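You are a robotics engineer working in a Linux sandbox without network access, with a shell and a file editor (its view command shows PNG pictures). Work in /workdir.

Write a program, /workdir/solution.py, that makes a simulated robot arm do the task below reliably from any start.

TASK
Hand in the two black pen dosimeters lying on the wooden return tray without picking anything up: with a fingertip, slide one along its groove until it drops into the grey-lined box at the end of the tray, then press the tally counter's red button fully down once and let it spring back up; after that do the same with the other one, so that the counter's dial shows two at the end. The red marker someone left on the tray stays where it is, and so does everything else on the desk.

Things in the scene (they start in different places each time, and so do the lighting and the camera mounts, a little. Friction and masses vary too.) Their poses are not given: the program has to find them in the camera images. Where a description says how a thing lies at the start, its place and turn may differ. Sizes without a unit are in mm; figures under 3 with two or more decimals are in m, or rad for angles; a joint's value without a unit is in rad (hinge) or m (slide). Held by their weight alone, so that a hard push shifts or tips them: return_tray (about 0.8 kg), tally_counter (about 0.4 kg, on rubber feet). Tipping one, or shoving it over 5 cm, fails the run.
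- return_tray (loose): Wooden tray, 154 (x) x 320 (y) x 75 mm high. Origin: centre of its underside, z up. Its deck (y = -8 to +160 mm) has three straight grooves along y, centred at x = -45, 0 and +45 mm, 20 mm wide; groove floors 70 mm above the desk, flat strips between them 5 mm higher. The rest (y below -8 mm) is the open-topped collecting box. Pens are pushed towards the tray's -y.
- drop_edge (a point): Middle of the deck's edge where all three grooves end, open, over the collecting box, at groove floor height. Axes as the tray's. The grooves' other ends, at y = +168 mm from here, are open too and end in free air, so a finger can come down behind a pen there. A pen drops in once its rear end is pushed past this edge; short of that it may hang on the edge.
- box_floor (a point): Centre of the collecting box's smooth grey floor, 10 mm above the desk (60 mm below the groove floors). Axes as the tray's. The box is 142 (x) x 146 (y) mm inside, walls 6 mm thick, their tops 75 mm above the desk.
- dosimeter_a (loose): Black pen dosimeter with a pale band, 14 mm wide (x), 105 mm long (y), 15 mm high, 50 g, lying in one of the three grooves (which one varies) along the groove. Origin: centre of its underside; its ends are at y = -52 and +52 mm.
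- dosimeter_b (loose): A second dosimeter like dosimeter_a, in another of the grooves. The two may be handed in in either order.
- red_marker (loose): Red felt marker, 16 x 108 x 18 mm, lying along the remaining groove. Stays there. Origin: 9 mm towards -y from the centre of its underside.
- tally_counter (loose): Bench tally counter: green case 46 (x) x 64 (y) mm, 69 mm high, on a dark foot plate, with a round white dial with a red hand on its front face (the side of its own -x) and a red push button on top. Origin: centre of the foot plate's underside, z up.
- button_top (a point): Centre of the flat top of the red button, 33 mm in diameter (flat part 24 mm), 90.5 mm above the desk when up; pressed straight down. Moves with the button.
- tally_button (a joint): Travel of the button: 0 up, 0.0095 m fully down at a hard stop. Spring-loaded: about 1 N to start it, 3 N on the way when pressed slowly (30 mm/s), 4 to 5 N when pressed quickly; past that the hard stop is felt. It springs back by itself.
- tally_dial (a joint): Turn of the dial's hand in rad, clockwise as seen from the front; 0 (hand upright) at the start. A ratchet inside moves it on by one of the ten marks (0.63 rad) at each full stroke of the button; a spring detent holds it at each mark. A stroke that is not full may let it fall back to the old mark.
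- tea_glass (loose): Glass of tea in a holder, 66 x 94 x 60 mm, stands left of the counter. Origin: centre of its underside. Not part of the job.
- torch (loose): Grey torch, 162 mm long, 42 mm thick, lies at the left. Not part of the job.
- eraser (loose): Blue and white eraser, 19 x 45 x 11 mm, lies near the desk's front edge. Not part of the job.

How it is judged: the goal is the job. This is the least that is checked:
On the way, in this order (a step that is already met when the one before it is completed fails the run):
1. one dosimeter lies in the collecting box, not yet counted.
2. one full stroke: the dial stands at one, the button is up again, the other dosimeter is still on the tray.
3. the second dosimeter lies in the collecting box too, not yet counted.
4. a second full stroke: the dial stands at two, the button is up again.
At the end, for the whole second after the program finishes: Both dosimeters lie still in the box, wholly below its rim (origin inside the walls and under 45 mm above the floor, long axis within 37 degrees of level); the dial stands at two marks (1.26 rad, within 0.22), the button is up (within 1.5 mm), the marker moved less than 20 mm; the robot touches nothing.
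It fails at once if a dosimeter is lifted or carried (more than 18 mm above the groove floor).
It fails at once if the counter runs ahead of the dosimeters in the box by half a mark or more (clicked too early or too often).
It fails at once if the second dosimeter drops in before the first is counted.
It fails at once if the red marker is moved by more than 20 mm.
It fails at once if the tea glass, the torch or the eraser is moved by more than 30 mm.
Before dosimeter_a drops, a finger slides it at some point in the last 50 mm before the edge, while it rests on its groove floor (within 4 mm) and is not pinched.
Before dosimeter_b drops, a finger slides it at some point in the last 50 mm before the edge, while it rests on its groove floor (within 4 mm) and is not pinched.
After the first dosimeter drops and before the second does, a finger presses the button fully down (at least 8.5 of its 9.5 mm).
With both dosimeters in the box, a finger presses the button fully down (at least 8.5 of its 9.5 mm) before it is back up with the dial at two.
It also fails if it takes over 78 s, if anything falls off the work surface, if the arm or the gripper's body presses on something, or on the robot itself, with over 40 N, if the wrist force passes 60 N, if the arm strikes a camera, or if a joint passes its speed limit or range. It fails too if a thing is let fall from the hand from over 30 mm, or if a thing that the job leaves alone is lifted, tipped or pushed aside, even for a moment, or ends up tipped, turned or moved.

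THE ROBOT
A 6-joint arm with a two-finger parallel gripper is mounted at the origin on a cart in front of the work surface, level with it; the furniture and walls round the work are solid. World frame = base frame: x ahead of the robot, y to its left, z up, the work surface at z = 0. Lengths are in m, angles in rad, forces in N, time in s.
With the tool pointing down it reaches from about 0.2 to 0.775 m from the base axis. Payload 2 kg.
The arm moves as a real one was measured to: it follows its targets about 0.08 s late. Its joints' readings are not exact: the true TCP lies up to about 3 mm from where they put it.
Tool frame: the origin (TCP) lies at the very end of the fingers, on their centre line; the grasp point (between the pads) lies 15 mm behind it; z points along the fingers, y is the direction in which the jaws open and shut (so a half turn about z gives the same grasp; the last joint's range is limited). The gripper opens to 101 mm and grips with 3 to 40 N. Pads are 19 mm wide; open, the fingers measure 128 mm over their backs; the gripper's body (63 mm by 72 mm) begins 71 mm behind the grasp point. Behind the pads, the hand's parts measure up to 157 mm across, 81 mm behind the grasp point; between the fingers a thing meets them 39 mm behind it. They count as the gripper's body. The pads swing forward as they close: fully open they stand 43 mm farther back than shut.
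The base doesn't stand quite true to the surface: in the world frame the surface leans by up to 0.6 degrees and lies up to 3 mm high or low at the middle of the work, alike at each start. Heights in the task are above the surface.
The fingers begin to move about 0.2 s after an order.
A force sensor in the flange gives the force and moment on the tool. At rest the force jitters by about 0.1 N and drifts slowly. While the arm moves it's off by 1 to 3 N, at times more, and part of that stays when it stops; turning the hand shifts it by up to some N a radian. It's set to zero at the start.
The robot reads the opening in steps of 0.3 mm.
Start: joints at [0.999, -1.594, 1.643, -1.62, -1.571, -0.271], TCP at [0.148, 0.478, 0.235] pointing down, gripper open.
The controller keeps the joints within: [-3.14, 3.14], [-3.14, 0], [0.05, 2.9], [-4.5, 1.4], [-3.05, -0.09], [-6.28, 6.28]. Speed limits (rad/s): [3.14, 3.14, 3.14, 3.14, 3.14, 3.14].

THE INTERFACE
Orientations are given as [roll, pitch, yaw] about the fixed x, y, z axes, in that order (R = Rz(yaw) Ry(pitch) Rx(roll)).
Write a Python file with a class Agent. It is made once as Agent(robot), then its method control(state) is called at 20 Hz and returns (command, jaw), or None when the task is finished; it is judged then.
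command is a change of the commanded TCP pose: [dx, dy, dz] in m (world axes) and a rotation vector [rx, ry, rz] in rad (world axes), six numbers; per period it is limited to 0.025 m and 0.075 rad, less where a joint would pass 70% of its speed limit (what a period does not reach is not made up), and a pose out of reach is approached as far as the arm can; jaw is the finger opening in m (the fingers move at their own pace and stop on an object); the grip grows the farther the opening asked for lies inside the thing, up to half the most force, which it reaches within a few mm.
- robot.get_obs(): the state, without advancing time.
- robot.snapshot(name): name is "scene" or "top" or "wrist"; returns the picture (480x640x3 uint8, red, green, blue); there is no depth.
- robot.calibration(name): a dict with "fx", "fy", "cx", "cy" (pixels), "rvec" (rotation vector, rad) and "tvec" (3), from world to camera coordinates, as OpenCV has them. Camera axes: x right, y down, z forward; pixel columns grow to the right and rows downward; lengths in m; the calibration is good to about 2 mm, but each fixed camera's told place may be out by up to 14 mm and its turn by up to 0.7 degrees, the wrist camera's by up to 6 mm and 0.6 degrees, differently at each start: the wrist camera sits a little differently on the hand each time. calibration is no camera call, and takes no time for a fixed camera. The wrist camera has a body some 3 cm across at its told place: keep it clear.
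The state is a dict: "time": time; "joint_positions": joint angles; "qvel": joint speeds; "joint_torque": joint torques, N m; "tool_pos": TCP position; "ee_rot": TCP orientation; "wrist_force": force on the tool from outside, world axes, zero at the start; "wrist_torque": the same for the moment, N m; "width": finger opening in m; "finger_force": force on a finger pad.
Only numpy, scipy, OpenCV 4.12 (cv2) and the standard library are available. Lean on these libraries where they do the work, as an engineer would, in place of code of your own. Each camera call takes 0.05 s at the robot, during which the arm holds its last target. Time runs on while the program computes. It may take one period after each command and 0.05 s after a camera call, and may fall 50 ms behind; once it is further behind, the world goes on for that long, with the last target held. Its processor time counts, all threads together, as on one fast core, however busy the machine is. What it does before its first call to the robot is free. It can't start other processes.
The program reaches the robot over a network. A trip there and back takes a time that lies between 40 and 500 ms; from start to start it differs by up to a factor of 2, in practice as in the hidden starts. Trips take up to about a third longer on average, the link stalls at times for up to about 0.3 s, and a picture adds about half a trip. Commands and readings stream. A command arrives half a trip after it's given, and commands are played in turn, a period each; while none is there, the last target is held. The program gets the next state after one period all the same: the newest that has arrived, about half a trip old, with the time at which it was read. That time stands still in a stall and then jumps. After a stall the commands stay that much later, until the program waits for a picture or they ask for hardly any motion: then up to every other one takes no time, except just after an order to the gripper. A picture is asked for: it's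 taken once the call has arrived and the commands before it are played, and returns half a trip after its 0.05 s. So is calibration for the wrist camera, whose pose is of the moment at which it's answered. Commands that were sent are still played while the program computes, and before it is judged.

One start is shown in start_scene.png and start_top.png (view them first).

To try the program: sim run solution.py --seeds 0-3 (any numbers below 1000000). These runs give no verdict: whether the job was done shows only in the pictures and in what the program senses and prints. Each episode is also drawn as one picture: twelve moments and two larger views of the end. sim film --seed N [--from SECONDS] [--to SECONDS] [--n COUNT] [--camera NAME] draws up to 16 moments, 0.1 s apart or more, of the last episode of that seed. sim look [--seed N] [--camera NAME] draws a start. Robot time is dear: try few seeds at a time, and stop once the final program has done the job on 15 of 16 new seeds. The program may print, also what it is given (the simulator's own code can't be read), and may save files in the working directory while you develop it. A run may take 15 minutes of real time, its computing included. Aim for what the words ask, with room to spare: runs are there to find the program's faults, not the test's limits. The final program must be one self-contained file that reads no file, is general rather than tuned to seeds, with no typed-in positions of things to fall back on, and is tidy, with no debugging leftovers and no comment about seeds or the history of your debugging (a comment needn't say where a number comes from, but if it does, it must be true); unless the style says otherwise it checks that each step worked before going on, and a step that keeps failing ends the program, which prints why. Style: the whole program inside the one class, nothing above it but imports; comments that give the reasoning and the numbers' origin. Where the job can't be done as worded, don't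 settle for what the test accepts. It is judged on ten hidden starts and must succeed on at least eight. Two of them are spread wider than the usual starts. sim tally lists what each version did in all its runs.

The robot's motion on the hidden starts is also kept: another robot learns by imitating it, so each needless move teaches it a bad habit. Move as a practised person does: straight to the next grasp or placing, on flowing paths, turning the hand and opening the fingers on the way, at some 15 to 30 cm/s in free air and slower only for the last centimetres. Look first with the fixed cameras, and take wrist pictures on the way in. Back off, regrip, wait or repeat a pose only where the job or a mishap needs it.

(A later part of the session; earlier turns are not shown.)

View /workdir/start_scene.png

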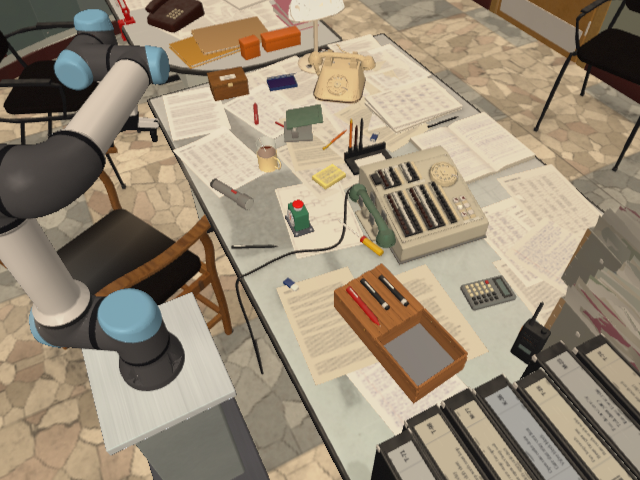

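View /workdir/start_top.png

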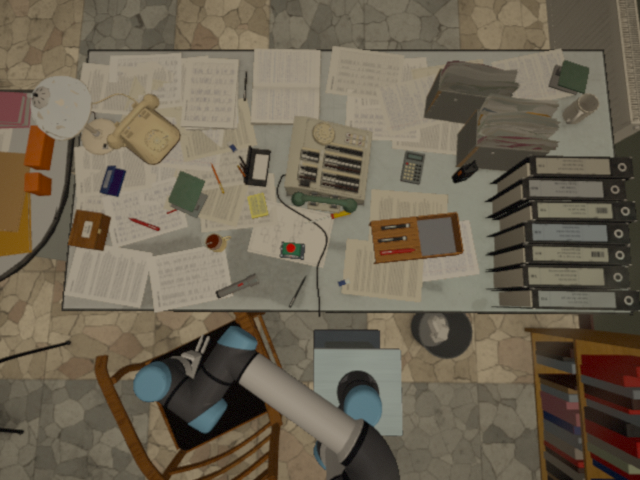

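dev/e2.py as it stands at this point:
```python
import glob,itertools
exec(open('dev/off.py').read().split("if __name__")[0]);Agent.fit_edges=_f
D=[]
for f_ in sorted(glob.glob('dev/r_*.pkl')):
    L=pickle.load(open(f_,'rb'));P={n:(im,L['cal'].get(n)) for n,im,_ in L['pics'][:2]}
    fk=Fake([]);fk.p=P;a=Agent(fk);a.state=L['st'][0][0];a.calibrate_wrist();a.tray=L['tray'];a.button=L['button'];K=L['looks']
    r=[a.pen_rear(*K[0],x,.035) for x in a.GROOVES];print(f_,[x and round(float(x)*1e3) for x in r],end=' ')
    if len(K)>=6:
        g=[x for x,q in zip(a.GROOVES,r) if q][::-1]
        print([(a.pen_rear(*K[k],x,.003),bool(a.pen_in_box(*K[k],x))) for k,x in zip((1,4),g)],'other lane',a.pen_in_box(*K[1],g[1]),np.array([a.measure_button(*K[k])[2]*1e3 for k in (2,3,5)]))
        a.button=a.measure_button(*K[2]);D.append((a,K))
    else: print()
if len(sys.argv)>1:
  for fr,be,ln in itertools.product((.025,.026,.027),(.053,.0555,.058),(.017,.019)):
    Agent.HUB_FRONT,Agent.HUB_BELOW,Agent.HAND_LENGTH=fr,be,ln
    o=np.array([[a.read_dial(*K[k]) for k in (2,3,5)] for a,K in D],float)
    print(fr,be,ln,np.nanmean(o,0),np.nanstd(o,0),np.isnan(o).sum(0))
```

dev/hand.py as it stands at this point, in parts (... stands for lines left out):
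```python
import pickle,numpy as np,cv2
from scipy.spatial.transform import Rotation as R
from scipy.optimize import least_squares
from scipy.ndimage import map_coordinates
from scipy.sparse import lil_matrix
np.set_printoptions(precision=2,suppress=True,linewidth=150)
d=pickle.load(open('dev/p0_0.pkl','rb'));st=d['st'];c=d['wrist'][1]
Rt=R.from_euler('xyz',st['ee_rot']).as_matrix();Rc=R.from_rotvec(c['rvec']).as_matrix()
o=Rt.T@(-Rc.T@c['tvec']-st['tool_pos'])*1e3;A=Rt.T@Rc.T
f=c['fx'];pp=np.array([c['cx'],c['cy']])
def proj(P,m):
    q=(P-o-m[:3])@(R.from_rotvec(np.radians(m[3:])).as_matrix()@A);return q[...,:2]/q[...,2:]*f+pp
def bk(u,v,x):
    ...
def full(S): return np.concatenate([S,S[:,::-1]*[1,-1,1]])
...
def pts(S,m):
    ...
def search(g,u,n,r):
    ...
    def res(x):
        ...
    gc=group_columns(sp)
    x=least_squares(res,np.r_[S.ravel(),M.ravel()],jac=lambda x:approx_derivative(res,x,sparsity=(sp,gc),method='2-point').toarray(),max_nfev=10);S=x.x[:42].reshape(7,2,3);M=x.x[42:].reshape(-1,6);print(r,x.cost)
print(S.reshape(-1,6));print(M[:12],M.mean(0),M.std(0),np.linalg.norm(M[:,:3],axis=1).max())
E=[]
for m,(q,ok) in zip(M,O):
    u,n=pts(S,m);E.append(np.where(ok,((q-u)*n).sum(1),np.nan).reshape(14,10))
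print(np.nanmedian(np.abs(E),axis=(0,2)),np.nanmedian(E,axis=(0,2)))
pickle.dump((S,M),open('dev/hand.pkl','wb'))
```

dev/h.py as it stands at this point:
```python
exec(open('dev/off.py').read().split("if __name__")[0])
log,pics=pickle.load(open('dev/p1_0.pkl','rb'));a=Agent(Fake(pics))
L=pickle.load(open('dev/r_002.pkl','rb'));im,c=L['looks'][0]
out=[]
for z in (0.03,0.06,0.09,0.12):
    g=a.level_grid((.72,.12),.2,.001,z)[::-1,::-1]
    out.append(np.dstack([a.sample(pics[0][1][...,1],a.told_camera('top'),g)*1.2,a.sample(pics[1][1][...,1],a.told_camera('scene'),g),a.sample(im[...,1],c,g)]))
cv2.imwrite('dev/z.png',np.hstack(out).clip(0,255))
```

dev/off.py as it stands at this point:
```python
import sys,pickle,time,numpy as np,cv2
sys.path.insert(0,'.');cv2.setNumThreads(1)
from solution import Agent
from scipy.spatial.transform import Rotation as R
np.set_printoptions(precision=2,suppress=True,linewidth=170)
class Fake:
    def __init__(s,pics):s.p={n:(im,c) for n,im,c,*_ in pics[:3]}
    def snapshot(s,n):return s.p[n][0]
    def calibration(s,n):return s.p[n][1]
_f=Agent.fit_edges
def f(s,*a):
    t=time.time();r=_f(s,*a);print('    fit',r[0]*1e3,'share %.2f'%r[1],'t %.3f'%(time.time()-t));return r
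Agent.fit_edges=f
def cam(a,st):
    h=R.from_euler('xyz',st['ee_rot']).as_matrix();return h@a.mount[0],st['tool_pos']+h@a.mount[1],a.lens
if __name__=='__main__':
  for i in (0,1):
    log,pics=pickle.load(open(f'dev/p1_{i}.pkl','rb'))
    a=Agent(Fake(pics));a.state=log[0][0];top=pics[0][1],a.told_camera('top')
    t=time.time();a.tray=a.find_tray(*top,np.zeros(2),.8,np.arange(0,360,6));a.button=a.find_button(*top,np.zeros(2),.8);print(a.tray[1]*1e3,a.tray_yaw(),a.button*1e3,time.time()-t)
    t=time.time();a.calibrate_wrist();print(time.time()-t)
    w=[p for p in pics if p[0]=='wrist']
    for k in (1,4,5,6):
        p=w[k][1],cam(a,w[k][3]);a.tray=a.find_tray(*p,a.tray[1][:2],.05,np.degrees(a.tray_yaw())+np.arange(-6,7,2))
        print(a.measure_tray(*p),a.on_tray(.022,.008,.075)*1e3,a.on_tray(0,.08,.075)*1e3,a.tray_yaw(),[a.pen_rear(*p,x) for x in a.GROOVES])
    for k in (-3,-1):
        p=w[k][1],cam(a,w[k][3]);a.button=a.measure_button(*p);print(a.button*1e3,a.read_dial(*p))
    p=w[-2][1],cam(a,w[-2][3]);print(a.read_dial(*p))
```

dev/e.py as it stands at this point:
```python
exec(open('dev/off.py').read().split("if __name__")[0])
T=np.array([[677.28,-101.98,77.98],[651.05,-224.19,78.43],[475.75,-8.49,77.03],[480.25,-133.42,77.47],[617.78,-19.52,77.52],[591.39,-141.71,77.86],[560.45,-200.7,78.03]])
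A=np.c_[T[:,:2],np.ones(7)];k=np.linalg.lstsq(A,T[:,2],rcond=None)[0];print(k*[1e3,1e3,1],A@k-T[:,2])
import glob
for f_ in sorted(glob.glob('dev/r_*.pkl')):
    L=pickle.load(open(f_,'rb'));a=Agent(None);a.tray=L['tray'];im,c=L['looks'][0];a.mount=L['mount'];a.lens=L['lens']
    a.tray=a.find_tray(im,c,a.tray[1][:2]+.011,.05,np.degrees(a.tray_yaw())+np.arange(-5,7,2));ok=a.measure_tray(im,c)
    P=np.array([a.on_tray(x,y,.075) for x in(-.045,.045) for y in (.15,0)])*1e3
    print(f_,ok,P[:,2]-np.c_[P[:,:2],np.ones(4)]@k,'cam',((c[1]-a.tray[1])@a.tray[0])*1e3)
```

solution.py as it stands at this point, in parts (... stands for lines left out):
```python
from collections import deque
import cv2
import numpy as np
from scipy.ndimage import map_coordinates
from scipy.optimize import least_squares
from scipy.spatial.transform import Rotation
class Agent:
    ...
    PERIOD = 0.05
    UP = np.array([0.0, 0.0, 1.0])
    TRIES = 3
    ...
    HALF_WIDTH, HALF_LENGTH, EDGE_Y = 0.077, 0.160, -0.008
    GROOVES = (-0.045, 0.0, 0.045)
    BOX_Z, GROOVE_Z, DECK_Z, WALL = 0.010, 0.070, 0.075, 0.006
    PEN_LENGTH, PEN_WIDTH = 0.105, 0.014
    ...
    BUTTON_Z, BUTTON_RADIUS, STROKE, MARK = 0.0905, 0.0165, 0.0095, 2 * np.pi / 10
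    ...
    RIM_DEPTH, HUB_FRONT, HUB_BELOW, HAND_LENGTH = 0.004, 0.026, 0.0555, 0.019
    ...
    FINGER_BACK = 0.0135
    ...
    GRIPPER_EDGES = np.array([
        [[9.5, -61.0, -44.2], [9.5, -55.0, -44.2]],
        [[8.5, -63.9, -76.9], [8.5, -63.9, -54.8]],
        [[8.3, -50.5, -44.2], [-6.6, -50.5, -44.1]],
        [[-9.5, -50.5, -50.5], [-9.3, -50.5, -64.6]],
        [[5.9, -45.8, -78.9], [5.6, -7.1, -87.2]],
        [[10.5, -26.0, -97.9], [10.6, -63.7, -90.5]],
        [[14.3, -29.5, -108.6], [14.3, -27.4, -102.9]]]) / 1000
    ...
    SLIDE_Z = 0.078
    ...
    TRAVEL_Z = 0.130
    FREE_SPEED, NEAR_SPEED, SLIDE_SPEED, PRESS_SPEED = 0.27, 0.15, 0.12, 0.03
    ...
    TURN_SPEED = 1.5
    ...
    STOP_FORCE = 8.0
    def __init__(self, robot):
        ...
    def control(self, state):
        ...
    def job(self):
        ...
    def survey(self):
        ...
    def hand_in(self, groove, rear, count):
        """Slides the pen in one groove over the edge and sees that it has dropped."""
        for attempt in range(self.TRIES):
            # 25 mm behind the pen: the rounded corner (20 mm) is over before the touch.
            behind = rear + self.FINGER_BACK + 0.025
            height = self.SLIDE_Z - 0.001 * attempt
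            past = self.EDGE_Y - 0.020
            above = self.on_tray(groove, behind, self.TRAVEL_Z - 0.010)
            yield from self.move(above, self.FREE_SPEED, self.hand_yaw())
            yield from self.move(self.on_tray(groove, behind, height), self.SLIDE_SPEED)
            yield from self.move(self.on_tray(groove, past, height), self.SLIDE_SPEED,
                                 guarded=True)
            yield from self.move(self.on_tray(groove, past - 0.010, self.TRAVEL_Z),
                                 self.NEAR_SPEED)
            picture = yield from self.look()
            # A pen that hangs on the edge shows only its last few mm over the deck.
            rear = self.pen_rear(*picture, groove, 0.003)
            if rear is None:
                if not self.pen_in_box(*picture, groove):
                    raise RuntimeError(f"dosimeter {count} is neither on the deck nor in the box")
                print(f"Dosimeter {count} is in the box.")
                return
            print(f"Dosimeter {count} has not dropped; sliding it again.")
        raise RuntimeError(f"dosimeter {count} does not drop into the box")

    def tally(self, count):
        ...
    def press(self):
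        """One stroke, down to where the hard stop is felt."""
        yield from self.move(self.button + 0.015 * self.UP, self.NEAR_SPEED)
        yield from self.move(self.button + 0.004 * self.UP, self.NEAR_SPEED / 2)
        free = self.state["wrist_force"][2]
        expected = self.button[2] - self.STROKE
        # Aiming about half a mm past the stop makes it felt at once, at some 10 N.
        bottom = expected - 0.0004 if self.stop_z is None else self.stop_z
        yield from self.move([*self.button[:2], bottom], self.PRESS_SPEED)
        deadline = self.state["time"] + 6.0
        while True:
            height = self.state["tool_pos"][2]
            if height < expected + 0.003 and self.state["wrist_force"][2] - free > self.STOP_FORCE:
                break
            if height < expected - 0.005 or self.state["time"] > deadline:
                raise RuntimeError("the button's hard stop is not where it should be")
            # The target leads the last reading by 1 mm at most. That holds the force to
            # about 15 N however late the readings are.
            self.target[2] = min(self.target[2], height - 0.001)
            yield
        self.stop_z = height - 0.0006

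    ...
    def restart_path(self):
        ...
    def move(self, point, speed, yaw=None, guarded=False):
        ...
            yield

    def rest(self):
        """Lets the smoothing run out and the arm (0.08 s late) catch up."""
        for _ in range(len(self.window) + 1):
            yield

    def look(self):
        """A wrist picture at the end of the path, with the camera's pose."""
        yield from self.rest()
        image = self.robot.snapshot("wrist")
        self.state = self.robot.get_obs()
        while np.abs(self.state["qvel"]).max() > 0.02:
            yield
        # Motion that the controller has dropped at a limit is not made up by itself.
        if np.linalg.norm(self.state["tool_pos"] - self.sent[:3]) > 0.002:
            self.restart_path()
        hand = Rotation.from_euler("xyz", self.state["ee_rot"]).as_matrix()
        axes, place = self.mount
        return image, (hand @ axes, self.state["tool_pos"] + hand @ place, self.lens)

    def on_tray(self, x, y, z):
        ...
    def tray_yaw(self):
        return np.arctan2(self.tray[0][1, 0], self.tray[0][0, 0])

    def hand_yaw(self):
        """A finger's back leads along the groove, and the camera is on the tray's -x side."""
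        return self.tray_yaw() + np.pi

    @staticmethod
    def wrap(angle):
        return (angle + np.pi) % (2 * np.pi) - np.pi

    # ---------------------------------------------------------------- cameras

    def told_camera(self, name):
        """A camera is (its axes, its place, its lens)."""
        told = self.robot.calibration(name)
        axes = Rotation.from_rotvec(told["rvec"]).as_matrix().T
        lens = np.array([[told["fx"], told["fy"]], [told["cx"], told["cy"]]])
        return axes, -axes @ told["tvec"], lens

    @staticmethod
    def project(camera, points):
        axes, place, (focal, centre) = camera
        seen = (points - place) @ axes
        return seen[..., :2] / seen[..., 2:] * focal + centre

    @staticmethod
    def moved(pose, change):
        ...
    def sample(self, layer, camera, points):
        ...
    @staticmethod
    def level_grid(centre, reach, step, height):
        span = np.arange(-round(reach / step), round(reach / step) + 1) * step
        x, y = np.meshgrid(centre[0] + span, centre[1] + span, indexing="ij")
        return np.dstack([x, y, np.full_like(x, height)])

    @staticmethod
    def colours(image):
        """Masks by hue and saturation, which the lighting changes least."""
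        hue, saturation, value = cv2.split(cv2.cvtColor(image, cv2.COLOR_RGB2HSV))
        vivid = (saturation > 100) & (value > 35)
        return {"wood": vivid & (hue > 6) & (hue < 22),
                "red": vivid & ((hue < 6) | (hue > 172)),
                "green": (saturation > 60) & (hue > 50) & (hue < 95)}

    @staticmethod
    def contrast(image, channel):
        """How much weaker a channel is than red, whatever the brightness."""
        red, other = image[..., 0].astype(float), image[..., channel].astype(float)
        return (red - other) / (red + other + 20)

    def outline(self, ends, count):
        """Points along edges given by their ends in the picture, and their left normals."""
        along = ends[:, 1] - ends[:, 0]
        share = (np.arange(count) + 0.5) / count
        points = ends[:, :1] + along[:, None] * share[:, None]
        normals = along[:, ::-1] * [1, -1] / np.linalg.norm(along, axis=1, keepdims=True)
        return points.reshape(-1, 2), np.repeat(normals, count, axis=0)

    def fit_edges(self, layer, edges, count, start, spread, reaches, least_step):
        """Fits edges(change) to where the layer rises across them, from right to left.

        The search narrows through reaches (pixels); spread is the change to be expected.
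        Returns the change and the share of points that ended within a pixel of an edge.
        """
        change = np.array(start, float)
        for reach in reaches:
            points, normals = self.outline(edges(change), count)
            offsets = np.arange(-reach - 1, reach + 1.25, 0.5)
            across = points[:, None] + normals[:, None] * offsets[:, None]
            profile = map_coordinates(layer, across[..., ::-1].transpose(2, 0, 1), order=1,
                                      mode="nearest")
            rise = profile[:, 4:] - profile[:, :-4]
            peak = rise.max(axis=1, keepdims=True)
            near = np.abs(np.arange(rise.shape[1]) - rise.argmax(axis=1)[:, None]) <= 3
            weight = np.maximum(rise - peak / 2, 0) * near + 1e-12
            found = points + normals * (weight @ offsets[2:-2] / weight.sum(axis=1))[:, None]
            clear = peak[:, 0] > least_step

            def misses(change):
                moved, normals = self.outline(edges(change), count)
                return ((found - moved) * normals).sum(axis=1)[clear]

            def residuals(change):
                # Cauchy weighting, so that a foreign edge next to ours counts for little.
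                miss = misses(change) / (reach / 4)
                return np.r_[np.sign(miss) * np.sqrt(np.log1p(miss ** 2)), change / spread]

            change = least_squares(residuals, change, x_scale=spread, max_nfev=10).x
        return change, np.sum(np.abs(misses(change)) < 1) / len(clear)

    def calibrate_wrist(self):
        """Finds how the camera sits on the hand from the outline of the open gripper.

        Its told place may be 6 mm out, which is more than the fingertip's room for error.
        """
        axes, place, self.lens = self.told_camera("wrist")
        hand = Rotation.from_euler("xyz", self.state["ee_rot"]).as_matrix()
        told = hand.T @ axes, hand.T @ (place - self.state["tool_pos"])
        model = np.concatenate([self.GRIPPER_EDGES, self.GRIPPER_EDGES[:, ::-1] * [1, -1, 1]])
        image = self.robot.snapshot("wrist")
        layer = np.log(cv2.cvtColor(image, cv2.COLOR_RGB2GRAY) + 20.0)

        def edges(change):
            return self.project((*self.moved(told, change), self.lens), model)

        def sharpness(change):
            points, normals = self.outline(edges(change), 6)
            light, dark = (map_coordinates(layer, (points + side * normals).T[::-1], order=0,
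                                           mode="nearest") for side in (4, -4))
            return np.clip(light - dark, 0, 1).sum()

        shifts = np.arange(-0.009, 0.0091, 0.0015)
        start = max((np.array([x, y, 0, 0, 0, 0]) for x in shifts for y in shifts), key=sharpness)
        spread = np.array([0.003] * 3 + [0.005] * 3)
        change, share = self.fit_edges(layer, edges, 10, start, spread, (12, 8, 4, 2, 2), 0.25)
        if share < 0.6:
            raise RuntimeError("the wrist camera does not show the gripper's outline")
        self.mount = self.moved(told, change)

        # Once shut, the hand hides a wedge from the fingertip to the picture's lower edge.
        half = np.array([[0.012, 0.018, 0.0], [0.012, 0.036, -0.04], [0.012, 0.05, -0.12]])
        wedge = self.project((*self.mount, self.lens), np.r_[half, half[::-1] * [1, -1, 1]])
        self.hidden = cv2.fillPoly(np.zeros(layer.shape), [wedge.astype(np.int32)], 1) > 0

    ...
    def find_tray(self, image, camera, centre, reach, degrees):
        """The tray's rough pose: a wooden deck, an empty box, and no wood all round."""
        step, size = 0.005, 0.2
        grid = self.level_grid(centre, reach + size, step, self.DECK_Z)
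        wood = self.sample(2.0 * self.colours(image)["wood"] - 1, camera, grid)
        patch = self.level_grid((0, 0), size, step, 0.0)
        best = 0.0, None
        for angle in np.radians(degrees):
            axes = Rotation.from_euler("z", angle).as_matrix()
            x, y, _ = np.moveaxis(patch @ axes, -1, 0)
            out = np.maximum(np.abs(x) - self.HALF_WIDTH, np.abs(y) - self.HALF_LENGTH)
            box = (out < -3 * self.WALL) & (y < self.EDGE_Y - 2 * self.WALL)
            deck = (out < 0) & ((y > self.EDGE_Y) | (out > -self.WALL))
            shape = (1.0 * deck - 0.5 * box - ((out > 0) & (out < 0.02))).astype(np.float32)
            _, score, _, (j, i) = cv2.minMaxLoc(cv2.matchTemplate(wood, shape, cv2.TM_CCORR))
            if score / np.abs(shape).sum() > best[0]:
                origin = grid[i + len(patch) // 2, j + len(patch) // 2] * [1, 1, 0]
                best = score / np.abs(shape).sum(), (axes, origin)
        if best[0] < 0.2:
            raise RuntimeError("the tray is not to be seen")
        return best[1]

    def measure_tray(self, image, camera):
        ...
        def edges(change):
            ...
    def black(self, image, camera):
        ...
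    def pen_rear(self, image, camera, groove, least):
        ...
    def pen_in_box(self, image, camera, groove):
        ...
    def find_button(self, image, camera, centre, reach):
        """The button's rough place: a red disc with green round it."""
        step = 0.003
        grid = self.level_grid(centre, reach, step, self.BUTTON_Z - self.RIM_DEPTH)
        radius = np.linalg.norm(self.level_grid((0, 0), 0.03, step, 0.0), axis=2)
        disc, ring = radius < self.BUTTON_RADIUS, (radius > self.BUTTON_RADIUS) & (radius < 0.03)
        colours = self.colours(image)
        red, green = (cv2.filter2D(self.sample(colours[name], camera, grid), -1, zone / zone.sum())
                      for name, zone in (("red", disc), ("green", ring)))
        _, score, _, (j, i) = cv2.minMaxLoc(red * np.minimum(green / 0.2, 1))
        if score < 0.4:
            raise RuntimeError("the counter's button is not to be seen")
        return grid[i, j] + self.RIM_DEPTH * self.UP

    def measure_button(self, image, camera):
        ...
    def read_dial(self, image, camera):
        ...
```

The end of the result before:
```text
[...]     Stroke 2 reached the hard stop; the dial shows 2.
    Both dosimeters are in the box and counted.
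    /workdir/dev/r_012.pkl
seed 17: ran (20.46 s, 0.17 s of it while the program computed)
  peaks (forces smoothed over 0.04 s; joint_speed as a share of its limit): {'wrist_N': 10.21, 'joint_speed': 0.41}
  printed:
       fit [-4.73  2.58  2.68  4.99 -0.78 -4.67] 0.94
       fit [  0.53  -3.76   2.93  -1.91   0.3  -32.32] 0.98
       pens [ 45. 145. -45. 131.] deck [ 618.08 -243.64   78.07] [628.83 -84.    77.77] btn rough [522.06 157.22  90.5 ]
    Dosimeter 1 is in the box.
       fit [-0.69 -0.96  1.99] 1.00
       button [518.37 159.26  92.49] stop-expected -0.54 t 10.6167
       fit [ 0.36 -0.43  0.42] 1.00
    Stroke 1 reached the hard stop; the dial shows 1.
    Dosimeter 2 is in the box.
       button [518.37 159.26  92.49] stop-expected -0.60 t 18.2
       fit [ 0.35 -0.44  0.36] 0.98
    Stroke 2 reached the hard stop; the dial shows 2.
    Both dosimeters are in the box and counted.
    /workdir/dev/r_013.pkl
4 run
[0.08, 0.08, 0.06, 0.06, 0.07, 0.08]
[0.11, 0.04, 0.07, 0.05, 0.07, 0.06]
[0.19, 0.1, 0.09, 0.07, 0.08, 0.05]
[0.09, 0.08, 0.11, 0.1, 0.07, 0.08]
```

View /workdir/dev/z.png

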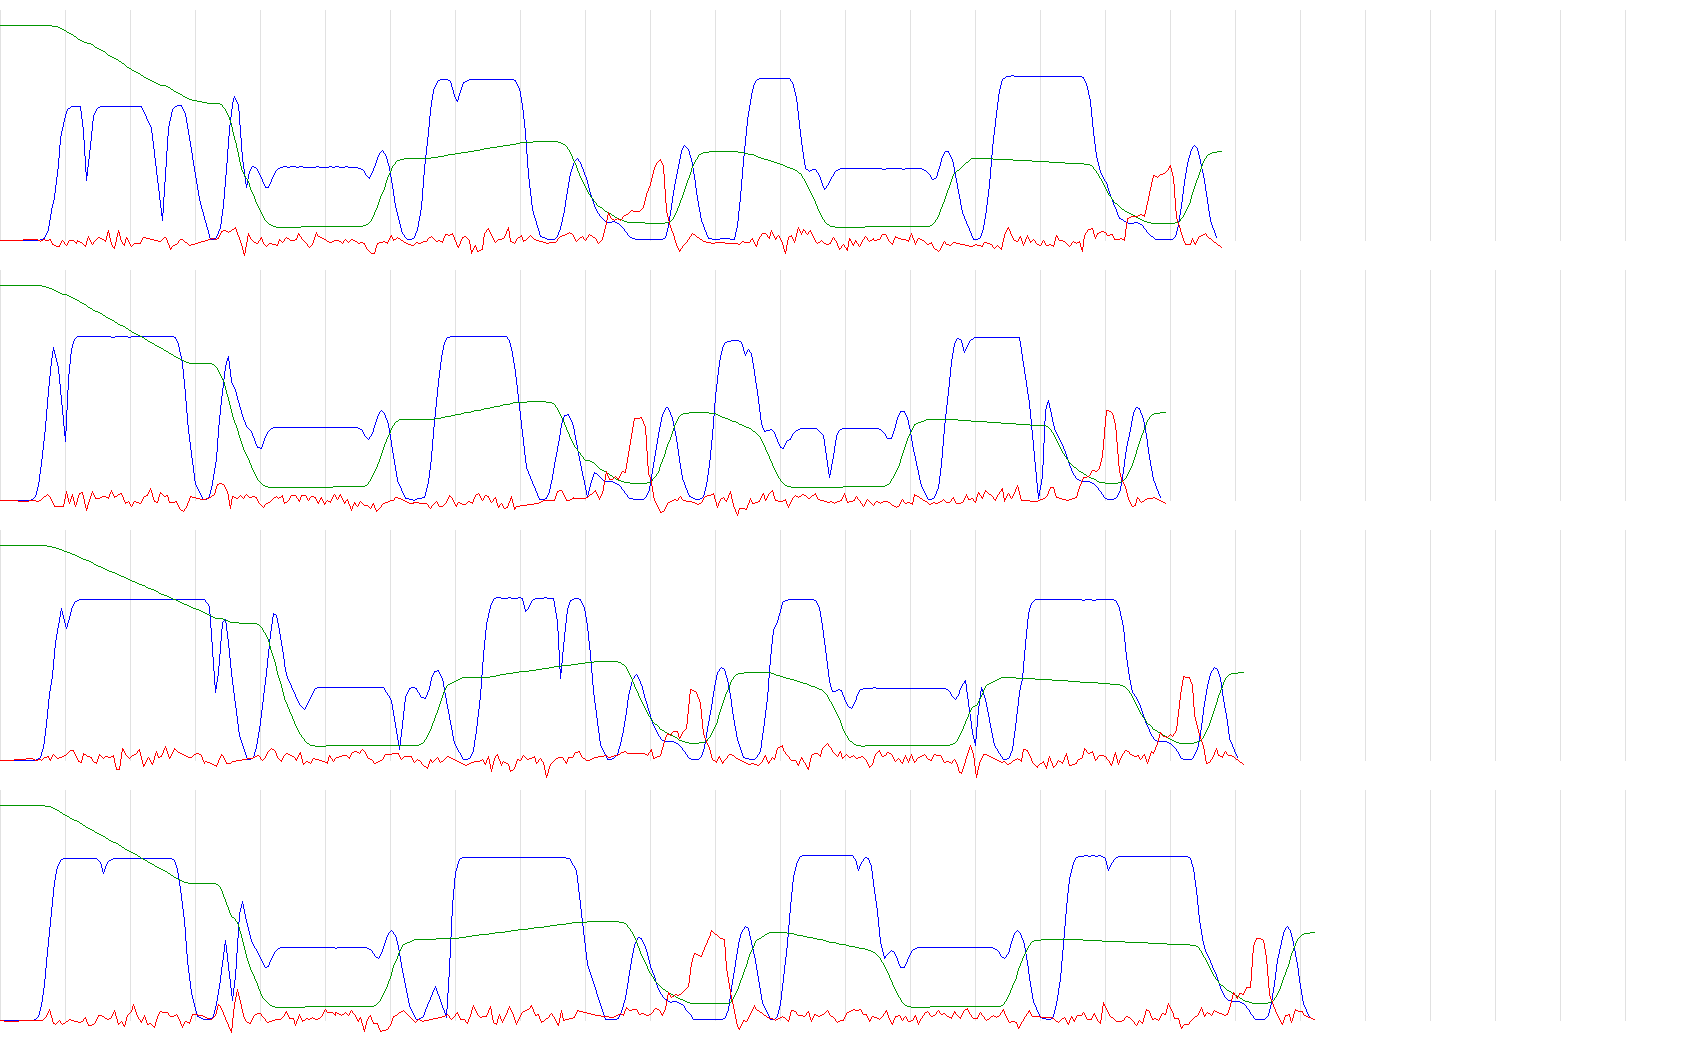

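```bash
cd /workdir; python3 - <<'E'
s=open('solution.py').read()
def rep(a,b):
    global s
    assert s.count(a)==1,a
    s=s.replace(a,b)
rep('''            if height < expected + 0.003 and self.state["wrist_force"][2] - free > self.STOP_FORCE:
''','''            force = self.state["wrist_force"][2] - free
            # The force counts only at rest, as braking alone can show several N.
            if self.at_rest() and force > self.STOP_FORCE and height < expected + 0.003:
''')
rep('''        while np.abs(self.state["qvel"]).max() > 0.02:
''','''        while not self.at_rest():
''')
rep('''    def look(self):''','''    def at_rest(self):
        return np.abs(self.state["qvel"]).max() < 0.02

    def look(self):''')
rep('''            # The target leads the last reading by 1 mm at most. That holds the force to
            # about 15 N however late the readings are.
''','''            # Going on, the target leads the last reading by only 1 mm. That holds the force
            # to about 15 N however late the readings are.
''')
rep("    def outline(self, ends, count):","    @staticmethod\n    def outline(ends, count):")
open('solution.py','w').write(s)
E
mkdir -p dev/lt; for s in $(seq 100 179); do f=$(sim look --seed $s --camera top | sed 's/picture: //'); mv $f dev/lt/$s.png; done
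cat > dev/e4.py <<'E'
import re
src=open('solution.py').read().replace("        if best[0] < 0.2:","        self.ts=best[0]\n        if best[0] < 0.2:").replace("        if score < 0.4:","        self.bs=score;m=red*np.minimum(green/.2,1);m[i-15:i+15,j-15:j+15]=0;self.b2=m.max()\n        if score < 0.4:").replace("        if share < 0.6:","        self.sh=share;self.ch=change\n        if share < 0.6:")
exec(src);import pickle
d=pickle.load(open('dev/p0_0.pkl','rb'))
class F:
    def calibration(s,n):return d[n][1]
    def snapshot(s,n):return s.im
f=F();a=Agent(f);a.state=d['st'];c=a.told_camera('top');o=[];T=[]
for s in range(100,180):
    im=cv2.imread(f'dev/lt/{s}.png')[...,::-1].copy()
    a.tray=a.find_tray(im,c,np.zeros(2),.8,np.arange(0,360,6));b=a.find_button(im,c,np.zeros(2),.8)
    o.append([*a.tray[1][:2],a.tray_yaw(),a.ts,*b[:2],a.bs,a.b2])
    im=im[...,::-1].copy()
    cv2.polylines(im,[a.project(c,a.on_tray(np.array([-1,1,1,-1])*.077,np.array([-.008,-.008,.16,.16]),.075)).round().astype(np.int32)],True,(255,255,0))
    cv2.circle(im,a.project(c,b).round().astype(int),8,(255,0,255));T.append(im[185:305,230:490])
np.set_printoptions(precision=2,suppress=True);o=np.array(o);print(o.min(0),o.max(0))
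cv2.imwrite('dev/m.png',np.vstack([np.hstack(T[i:i+8]) for i in range(0,80,8)]))
M=pickle.load(open('dev/hand.pkl','rb'))[1];o=[]
for s in range(48):
    f.im=cv2.imread(f'dev/lw/{s}.png')[...,::-1].copy();a.calibrate_wrist();o.append([a.sh,*(a.ch[:3]*1e3-M[s,:3])])
o=np.array(o);print(o.min(0),o.max(0))
E
python3 dev/e4.py
```

View /workdir/dev/m.png

```text
[ 0.45 -0.29 -0.21  0.65  0.38  0.18  0.4   0.  ] [ 0.66 -0.06  0.21  0.81  0.62  0.51  0.93  0.42]
Traceback (most recent call last):
  File "/workdir/dev/e4.py", line 20, in <module>
    f.im=cv2.imread(f'dev/lw/{s}.png')[...,::-1].copy();a.calibrate_wrist();o.append([a.sh,*(a.ch[:3]*1e3-M[s,:3])])
                                                        ~~~~~~~~~~~~~~~~~^^
  File "<string>", line 384, in calibrate_wrist
RuntimeError: the wrist camera does not show the gripper's outline
```

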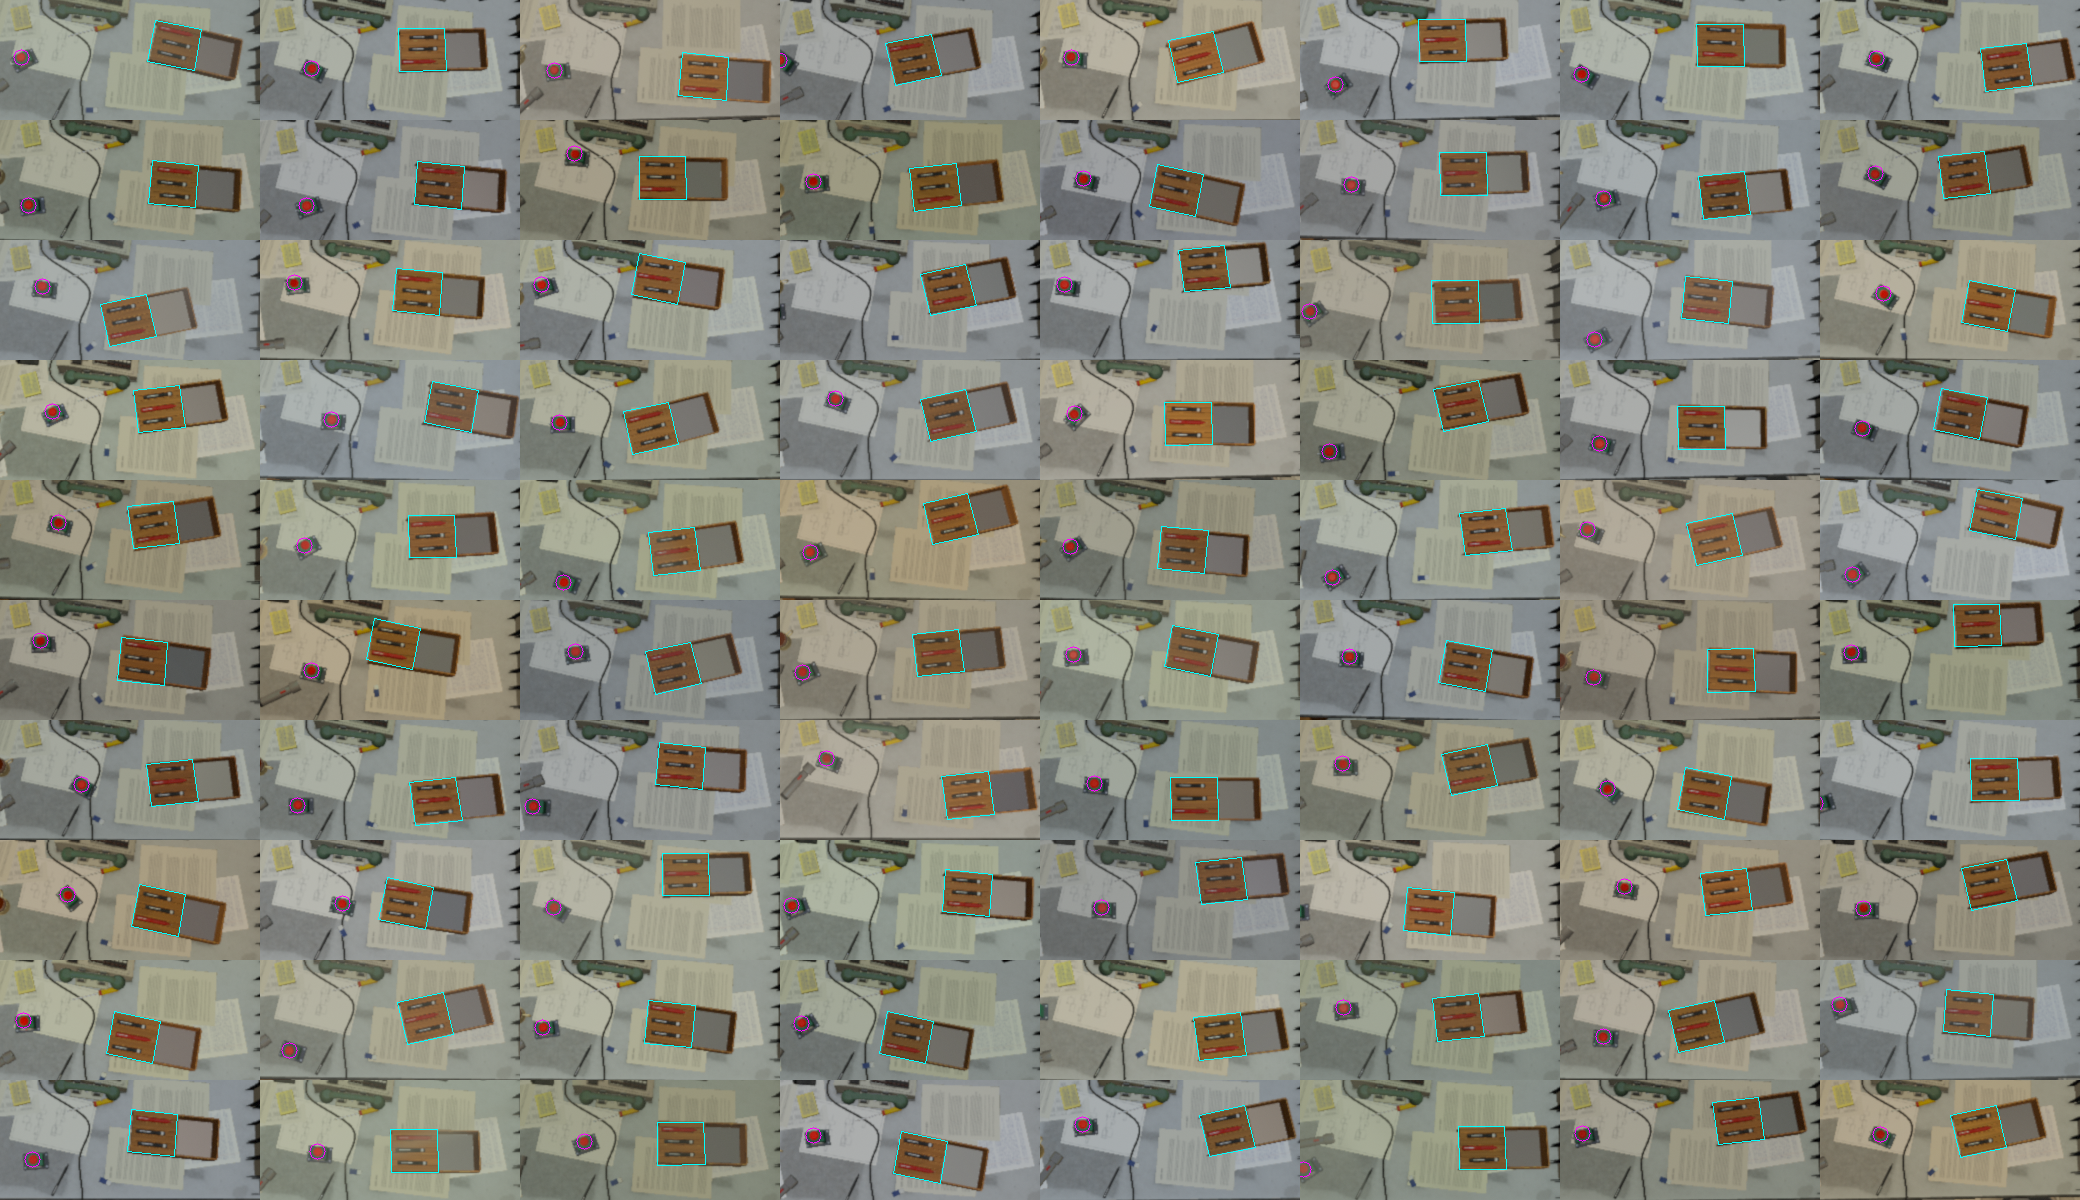

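```bash
cd /workdir; for s in $(seq 100 179); do f=$(sim look --seed $s --camera wrist | sed 's/picture: //'); mv $f dev/lw/$s.png; done
cat > dev/e5.py <<'E'
exec(open('dev/e4.py').read().split("for s in range(100")[0])
np.set_printoptions(precision=2,suppress=True);R=[]
for s in range(100,180):
    im=cv2.imread(f'dev/lt/{s}.png')[...,::-1].copy();b=a.find_button(im,c,np.zeros(2),.8);u=a.project(c,b).round().astype(int)
    R.append((round(float(a.bs),2),round(float(a.b2),2),s,cv2.resize(im[u[1]-20:u[1]+20,u[0]-20:u[0]+20,::-1],None,fx=5,fy=5,interpolation=0)))
R.sort(key=lambda r:r[:3]);print([r[:3] for r in R[:10]],sorted([r[1::-1] for r in R])[-6:])
W=[]
for s in [*range(48),*range(100,180)]:
    f.im=cv2.imread(f'dev/lw/{s}.png')[...,::-1].copy()
    try:a.calibrate_wrist()
    except RuntimeError:pass
    W.append((round(a.sh,2),s,a.ch*1e3,f.im[280:,:,::-1]))
W.sort(key=lambda r:r[:2])
for w in W[:9]:print(w[:3])
cv2.imwrite('dev/z.png',np.vstack([np.hstack([r[3] for r in R[:10]])[:,:1920]]+[np.hstack([w[3] for w in W[i:i+3]]) for i in (0,3,6)]))
E
python3 dev/e5.py
```

View /workdir/dev/z.png

```text
[(0.4, 0.22, 177), (0.65, 0.0, 102), (0.66, 0.31, 179), (0.68, 0.19, 141), (0.69, 0.09, 151), (0.7, 0.0, 174), (0.7, 0.12, 111), (0.72, 0.0, 138), (0.72, 0.0, 143), (0.72, 0.1, 162)] [(0.34, 0.8), (0.35, 0.85), (0.37, 0.84), (0.39, 0.87), (0.41, 0.92), (0.42, 0.83)]
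(np.float64(0.14), 175, array([-0., -0., -0.,  0.,  0.,  0.]))
(np.float64(0.18), 35, array([-0., -0., -0.,  0., -0.,  0.]))
(np.float64(0.26), 156, array([ 0., -0.,  0.,  0.,  0.,  0.]))
(np.float64(0.29), 111, array([ 0., -0.,  0., -0.,  0., -0.]))
(np.float64(0.8), 108, array([ 3.98,  1.82, -3.18,  0.22, -1.09, -3.42]))
(np.float64(0.81), 42, array([ 0.47,  4.3 ,  0.3 , -0.28, -5.78,  4.93]))
(np.float64(0.83), 1, array([ 0.96,  5.37,  0.25, -3.82,  4.52,  3.73]))
(np.float64(0.83), 104, array([ 1.91,  3.82,  1.15,  3.81, -0.04,  3.04]))
(np.float64(0.83), 126, array([ 1.12,  4.61, -0.37,  3.88, -6.32,  5.29]))
```

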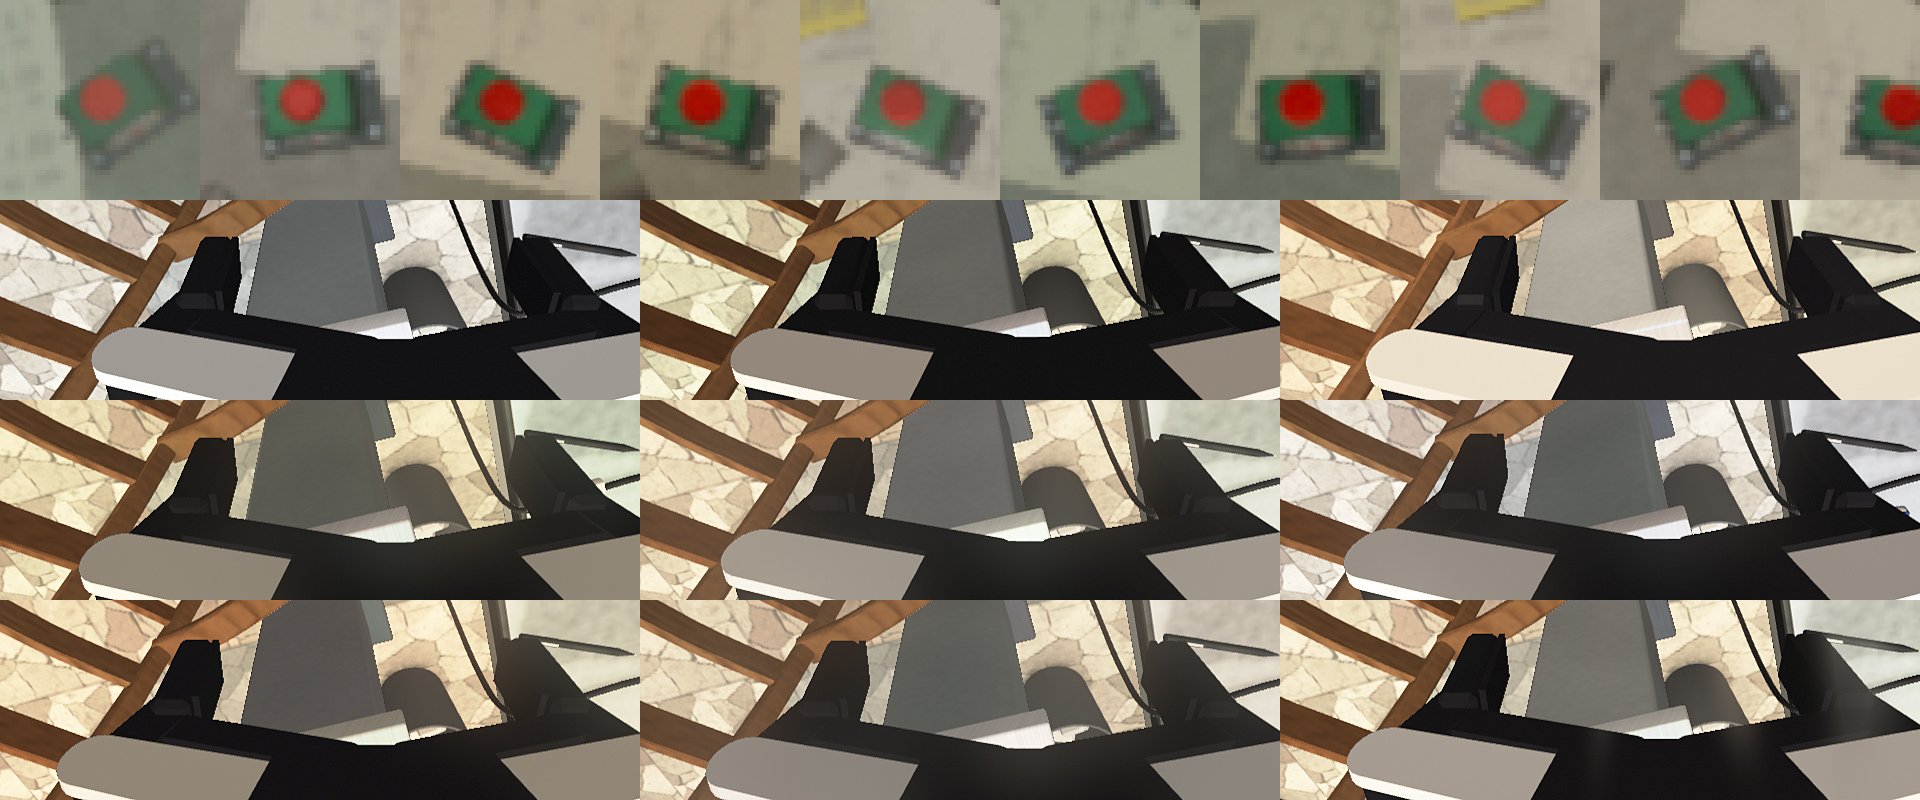

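```bash
cd /workdir; python3 - <<'E'
s=open('solution.py').read()
def rep(a,b):
    global s
    assert s.count(a)==1,a
    s=s.replace(a,b)
rep('''            change = least_squares(residuals, change, x_scale=spread, max_nfev=10).x
''','''            # Solved as a step from zero, so that the first trust region is one spread wide.
            change += least_squares(lambda step: residuals(change + step), np.zeros(len(change)),
                                    x_scale=spread, max_nfev=10).x
''')
a=s.index("    def colours(image):");b=s.index("    @staticmethod\n    def contrast")
s=s[:a]+'''    def colours(image):
        """How surely (0 to 1) each pixel is wood, red or green.

        Differences between the channels are used, as glare on a lens adds to all alike.
        """
        r, g, b = np.moveaxis(image.astype(np.float32), 2, 0)
        wood = ((r - g) > 0.3 * (r - b)) & ((g - b) > 0.2 * (r - b)) & (r - b > 0.28 * r + 5)
        return {"wood": wood.astype(np.float32),
                "red": np.clip((r - g - np.abs(g - b) - 20) / 60, 0, 1),
                "green": np.clip((g - np.maximum(r, b) - 5) / 15, 0, 1)}

'''+s[b:]
rep("if score < 0.4:","if score < 0.3:")
open('solution.py','w').write(s)
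E
sed -i 's/if score < 0.4:/if score < 0.3:/g' dev/e4.py; python3 dev/e5.py; python3 dev/e4.py; python3 dev/e.py | grep -v fit; python3 dev/e2.py
```

```text
[(0.56, 0.04, 177), (0.7, 0.02, 102), (0.71, 0.03, 151), (0.72, 0.02, 179), (0.73, 0.02, 158), (0.75, 0.02, 144), (0.75, 0.02, 174), (0.76, 0.01, 138), (0.76, 0.02, 133), (0.76, 0.02, 143)] [(0.07, 0.82), (0.07, 0.83), (0.08, 0.82), (0.09, 0.84), (0.17, 0.9), (0.22, 0.82)]
(np.float64(0.8), 108, array([ 3.98,  1.82, -3.18,  0.22, -1.09, -3.42]))
(np.float64(0.81), 42, array([ 0.47,  4.3 ,  0.3 , -0.28, -5.78,  4.93]))
(np.float64(0.83), 1, array([ 0.96,  5.37,  0.25, -3.82,  4.52,  3.73]))
(np.float64(0.83), 104, array([ 1.91,  3.82,  1.15,  3.81, -0.04,  3.04]))
(np.float64(0.83), 126, array([ 1.12,  4.61, -0.37,  3.88, -6.32,  5.29]))
(np.float64(0.84), 111, array([ 1.33,  0.86,  0.43, -2.85, -3.11,  8.76]))
(np.float64(0.84), 144, array([-0.02,  3.23, -6.42,  5.13, -6.94, -4.3 ]))
(np.float64(0.84), 151, array([ 0.09,  4.29,  2.1 , -4.18,  1.64, -0.26]))
(np.float64(0.85), 16, array([1.38, 2.75, 2.57, 2.63, 4.76, 0.03]))
[ 0.45 -0.29 -0.21  0.71  0.38  0.18  0.56  0.  ] [ 0.66 -0.06  0.21  0.83  0.62  0.51  0.91  0.22]
[ 0.81 -0.29 -0.06 -0.26] [0.96 0.08 0.09 0.17]
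[ 3.2  -3.84 75.45] [ 0.03 -0.03 -0.02  0.03 -0.02  0.03 -0.01]
dev/r_000.pkl True [ 0.34 -0.29 -0.03 -0.66] cam [-83.24 169.51 351.47]
dev/r_001.pkl True [ 0.08 -0.1  -0.2  -0.38] cam [-55.84 149.69 344.89]
dev/r_002.pkl True [ 0.11  0.6  -0.24  0.26] cam [-60.46 163.44 346.48]
dev/r_003.pkl True [0.54 0.3  0.3  0.06] cam [-76.05 153.69 346.08]
dev/r_004.pkl True [-0.12 -0.06 -0.46 -0.4 ] cam [-83.27 155.66 346.16]
dev/r_005.pkl True [ 0.02 -0.22 -0.31 -0.55] cam [-84.61 157.94 350.29]
dev/r_006.pkl True [-0.28 -0.26 -0.62 -0.61] cam [-90.79 145.18 342.55]
dev/r_007.pkl True [-0.06 -0.19 -0.28 -0.42] cam [-64.83 158.93 344.68]
dev/r_008.pkl True [-0.07 -0.17 -0.42 -0.53] cam [-89.09 171.16 349.14]
dev/r_009.pkl True [ 0.14  0.17 -0.19 -0.16] cam [-76.84 174.27 343.39]
dev/r_010.pkl True [-0.41 -0.34 -0.79 -0.72] cam [-108.92  149.72  348.63]
dev/r_011.pkl True [0.54 0.3  0.3  0.06] cam [-76.05 153.69 346.08]
dev/r_012.pkl True [ 0.02 -0.26 -0.33 -0.61] cam [-93.16 150.72 343.86]
dev/r_013.pkl True [ 0.13 -0.12 -0.2  -0.45] cam [-91.77 170.95 342.77]
dev/r_014.pkl True [ 0.17 -0.12 -0.2  -0.48] cam [-86.04 164.46 344.14]
dev/r_000.pkl [132, None, 141] [(None, True), (None, True)] other lane False [92.18 90.24 90.23]
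dev/r_001.pkl [None, 126, 137] [(None, True), (None, True)] other lane False [91.76 90.95 90.94]
dev/r_002.pkl [None, 138, 138] [(None, True), (None, True)] other lane False [92.75 91.73 91.75]
dev/r_003.pkl [None, 134, 128] 
dev/r_004.pkl [None, 134, 134] [(None, True), (None, True)] other lane False [90.48 91.87 91.77]
dev/r_005.pkl [132, 146, None] [(None, True), (None, True)] other lane False [92.73 90.73 90.74]
dev/r_006.pkl [None, 126, 146] [(None, True), (None, True)] other lane False [90.95 91.68 91.51]
dev/r_007.pkl [147, 136, None] [(None, True), (None, True)] other lane False [92.61 91.38 91.1 ]
dev/r_008.pkl [None, 144, 139] [(None, True), (None, True)] other lane False [92.62 90.99 90.81]
dev/r_009.pkl [127, None, 128] [(None, True), (None, True)] other lane False [92.37 91.37 91.37]
dev/r_010.pkl [144, None, 130] [(None, True), (None, True)] other lane False [93.01 91.94 92.33]
dev/r_011.pkl [None, 135, 128] [(None, True), (None, True)] other lane False [92.83 91.37 91.38]
dev/r_012.pkl [124, None, 139] [(None, True), (None, True)] other lane False [92.29 91.29 91.3 ]
dev/r_013.pkl [131, None, 145] [(None, True), (None, True)] other lane False [92.49 90.92 90.86]
dev/r_014.pkl [126, 145, None] [(None, True), (None, True)] other lane False [92.24 90.75 90.31]
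```

```bash
cd /workdir; cat > dev/e6.py <<'E'
import glob
exec(open('dev/off.py').read().split("if __name__")[0]);Agent.fit_edges=_f
from collections import Counter
rng=np.random.default_rng(1);C=Counter();Z=[];Y,X=np.mgrid[:480,:640]
def gl(p):
    w=.2*np.exp(-((X-rng.uniform(100,450))**2+(Y-rng.uniform(100,250))**2)/2/rng.uniform(50,150)**2)[...,None]
    return ((p[0]*(1-w)+w*235).astype(np.uint8),p[1])
for f_ in sorted(glob.glob('dev/r_*.pkl')):
    L=pickle.load(open(f_,'rb'));fk=Fake([]);fk.p={n:(im,L['cal'].get(n)) for n,im,_ in L['pics'][:2]};a=Agent(fk);a.state=L['st'][0][0];a.calibrate_wrist();K=L['looks']
    if len(K)<6:continue
    a.tray=L['tray'];a.measure_tray(*K[0]);T=a.tray;a.button=L['button'];B=a.measure_button(*K[2]);r0=[a.pen_rear(*K[0],x,.035) for x in a.GROOVES];g=[x for x,q in zip(a.GROOVES,r0) if q][::-1]
    for i in range(6):
        p=gl(K[0]);a.tray=a.find_tray(*p,T[1][:2]+rng.uniform(-.025,.025,2),.05,np.degrees(np.arctan2(T[0][1,0],T[0][0,0]))+rng.uniform(-4,4)+np.arange(-6,7,2));C['tray',bool(a.measure_tray(*p))]+=1
        r=[a.pen_rear(*p,x,.035) for x in a.GROOVES];C['pens',[q is None for q in r]==[q is None for q in r0]]+=1
        dr=max([abs(q-w) for q,w in zip(r,r0) if q and w]+[0])
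        for k,x in zip((1,4),g):p=gl(K[k]);C['box',a.pen_rear(*p,x,.003) is None,bool(a.pen_in_box(*p,x))]+=1
        a.button=B;b=a.measure_button(*gl(K[2]));Z.append([(a.tray[1]-T[1])[2],dr,(b-B)[2]])
        for m,k in ((1,3),(2,5)):C['dial',m,a.read_dial(*gl(K[k]))]+=1
print(C,np.min(Z,0)*1e3,np.max(Z,0)*1e3)
E
python3 dev/e6.py
python3 - <<'E'
s=open('solution.py').read()
s=s.replace("past = self.EDGE_Y - 0.020","past = self.EDGE_Y + (0.045 if attempt == 0 and count == 1 else 0.075 if attempt == 0 else -0.020)")
s+='''
B=Agent
class Agent(B):
    first=True
    def press(s):
        if s.first:
            s.first=False
            yield from s.move(s.button+0.01*s.UP,.15);yield from s.move(s.button-0.002*s.UP,.03);yield from s.rest()
        else: yield from B.press(s)
'''
open('devfault.py','w').write(s)
E
sim run devfault.py --seeds 18
```

```text
Counter({('box', True, True): 159, ('tray', True): 84, ('dial', 2, 2): 84, ('dial', 1, 1): 82, ('pens', True): 71, ('pens', False): 13, ('box', True, False): 9, ('dial', 1, None): 2}) [-0.99  0.   -0.39] [ 0.14 36.    0.  ]
seed 18: ran (23.12 s, 0.25 s of it while the program computed)
  peaks (forces smoothed over 0.04 s; joint_speed as a share of its limit): {'wrist_N': 12.77, 'joint_speed': 0.45}
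  printed:
    Dosimeter 1 is in the box.
    Stroke 1 reached the hard stop; the dial shows 0.
    Stroke 1 reached the hard stop; the dial shows 1.
    Dosimeter 2 has not dropped; sliding it again.
    Dosimeter 2 is in the box.
    Stroke 2 reached the hard stop; the dial shows 2.
    Both dosimeters are in the box and counted.
seed 18 drawn, picture: /workdir/pics/film_20_18.png
1 run
```

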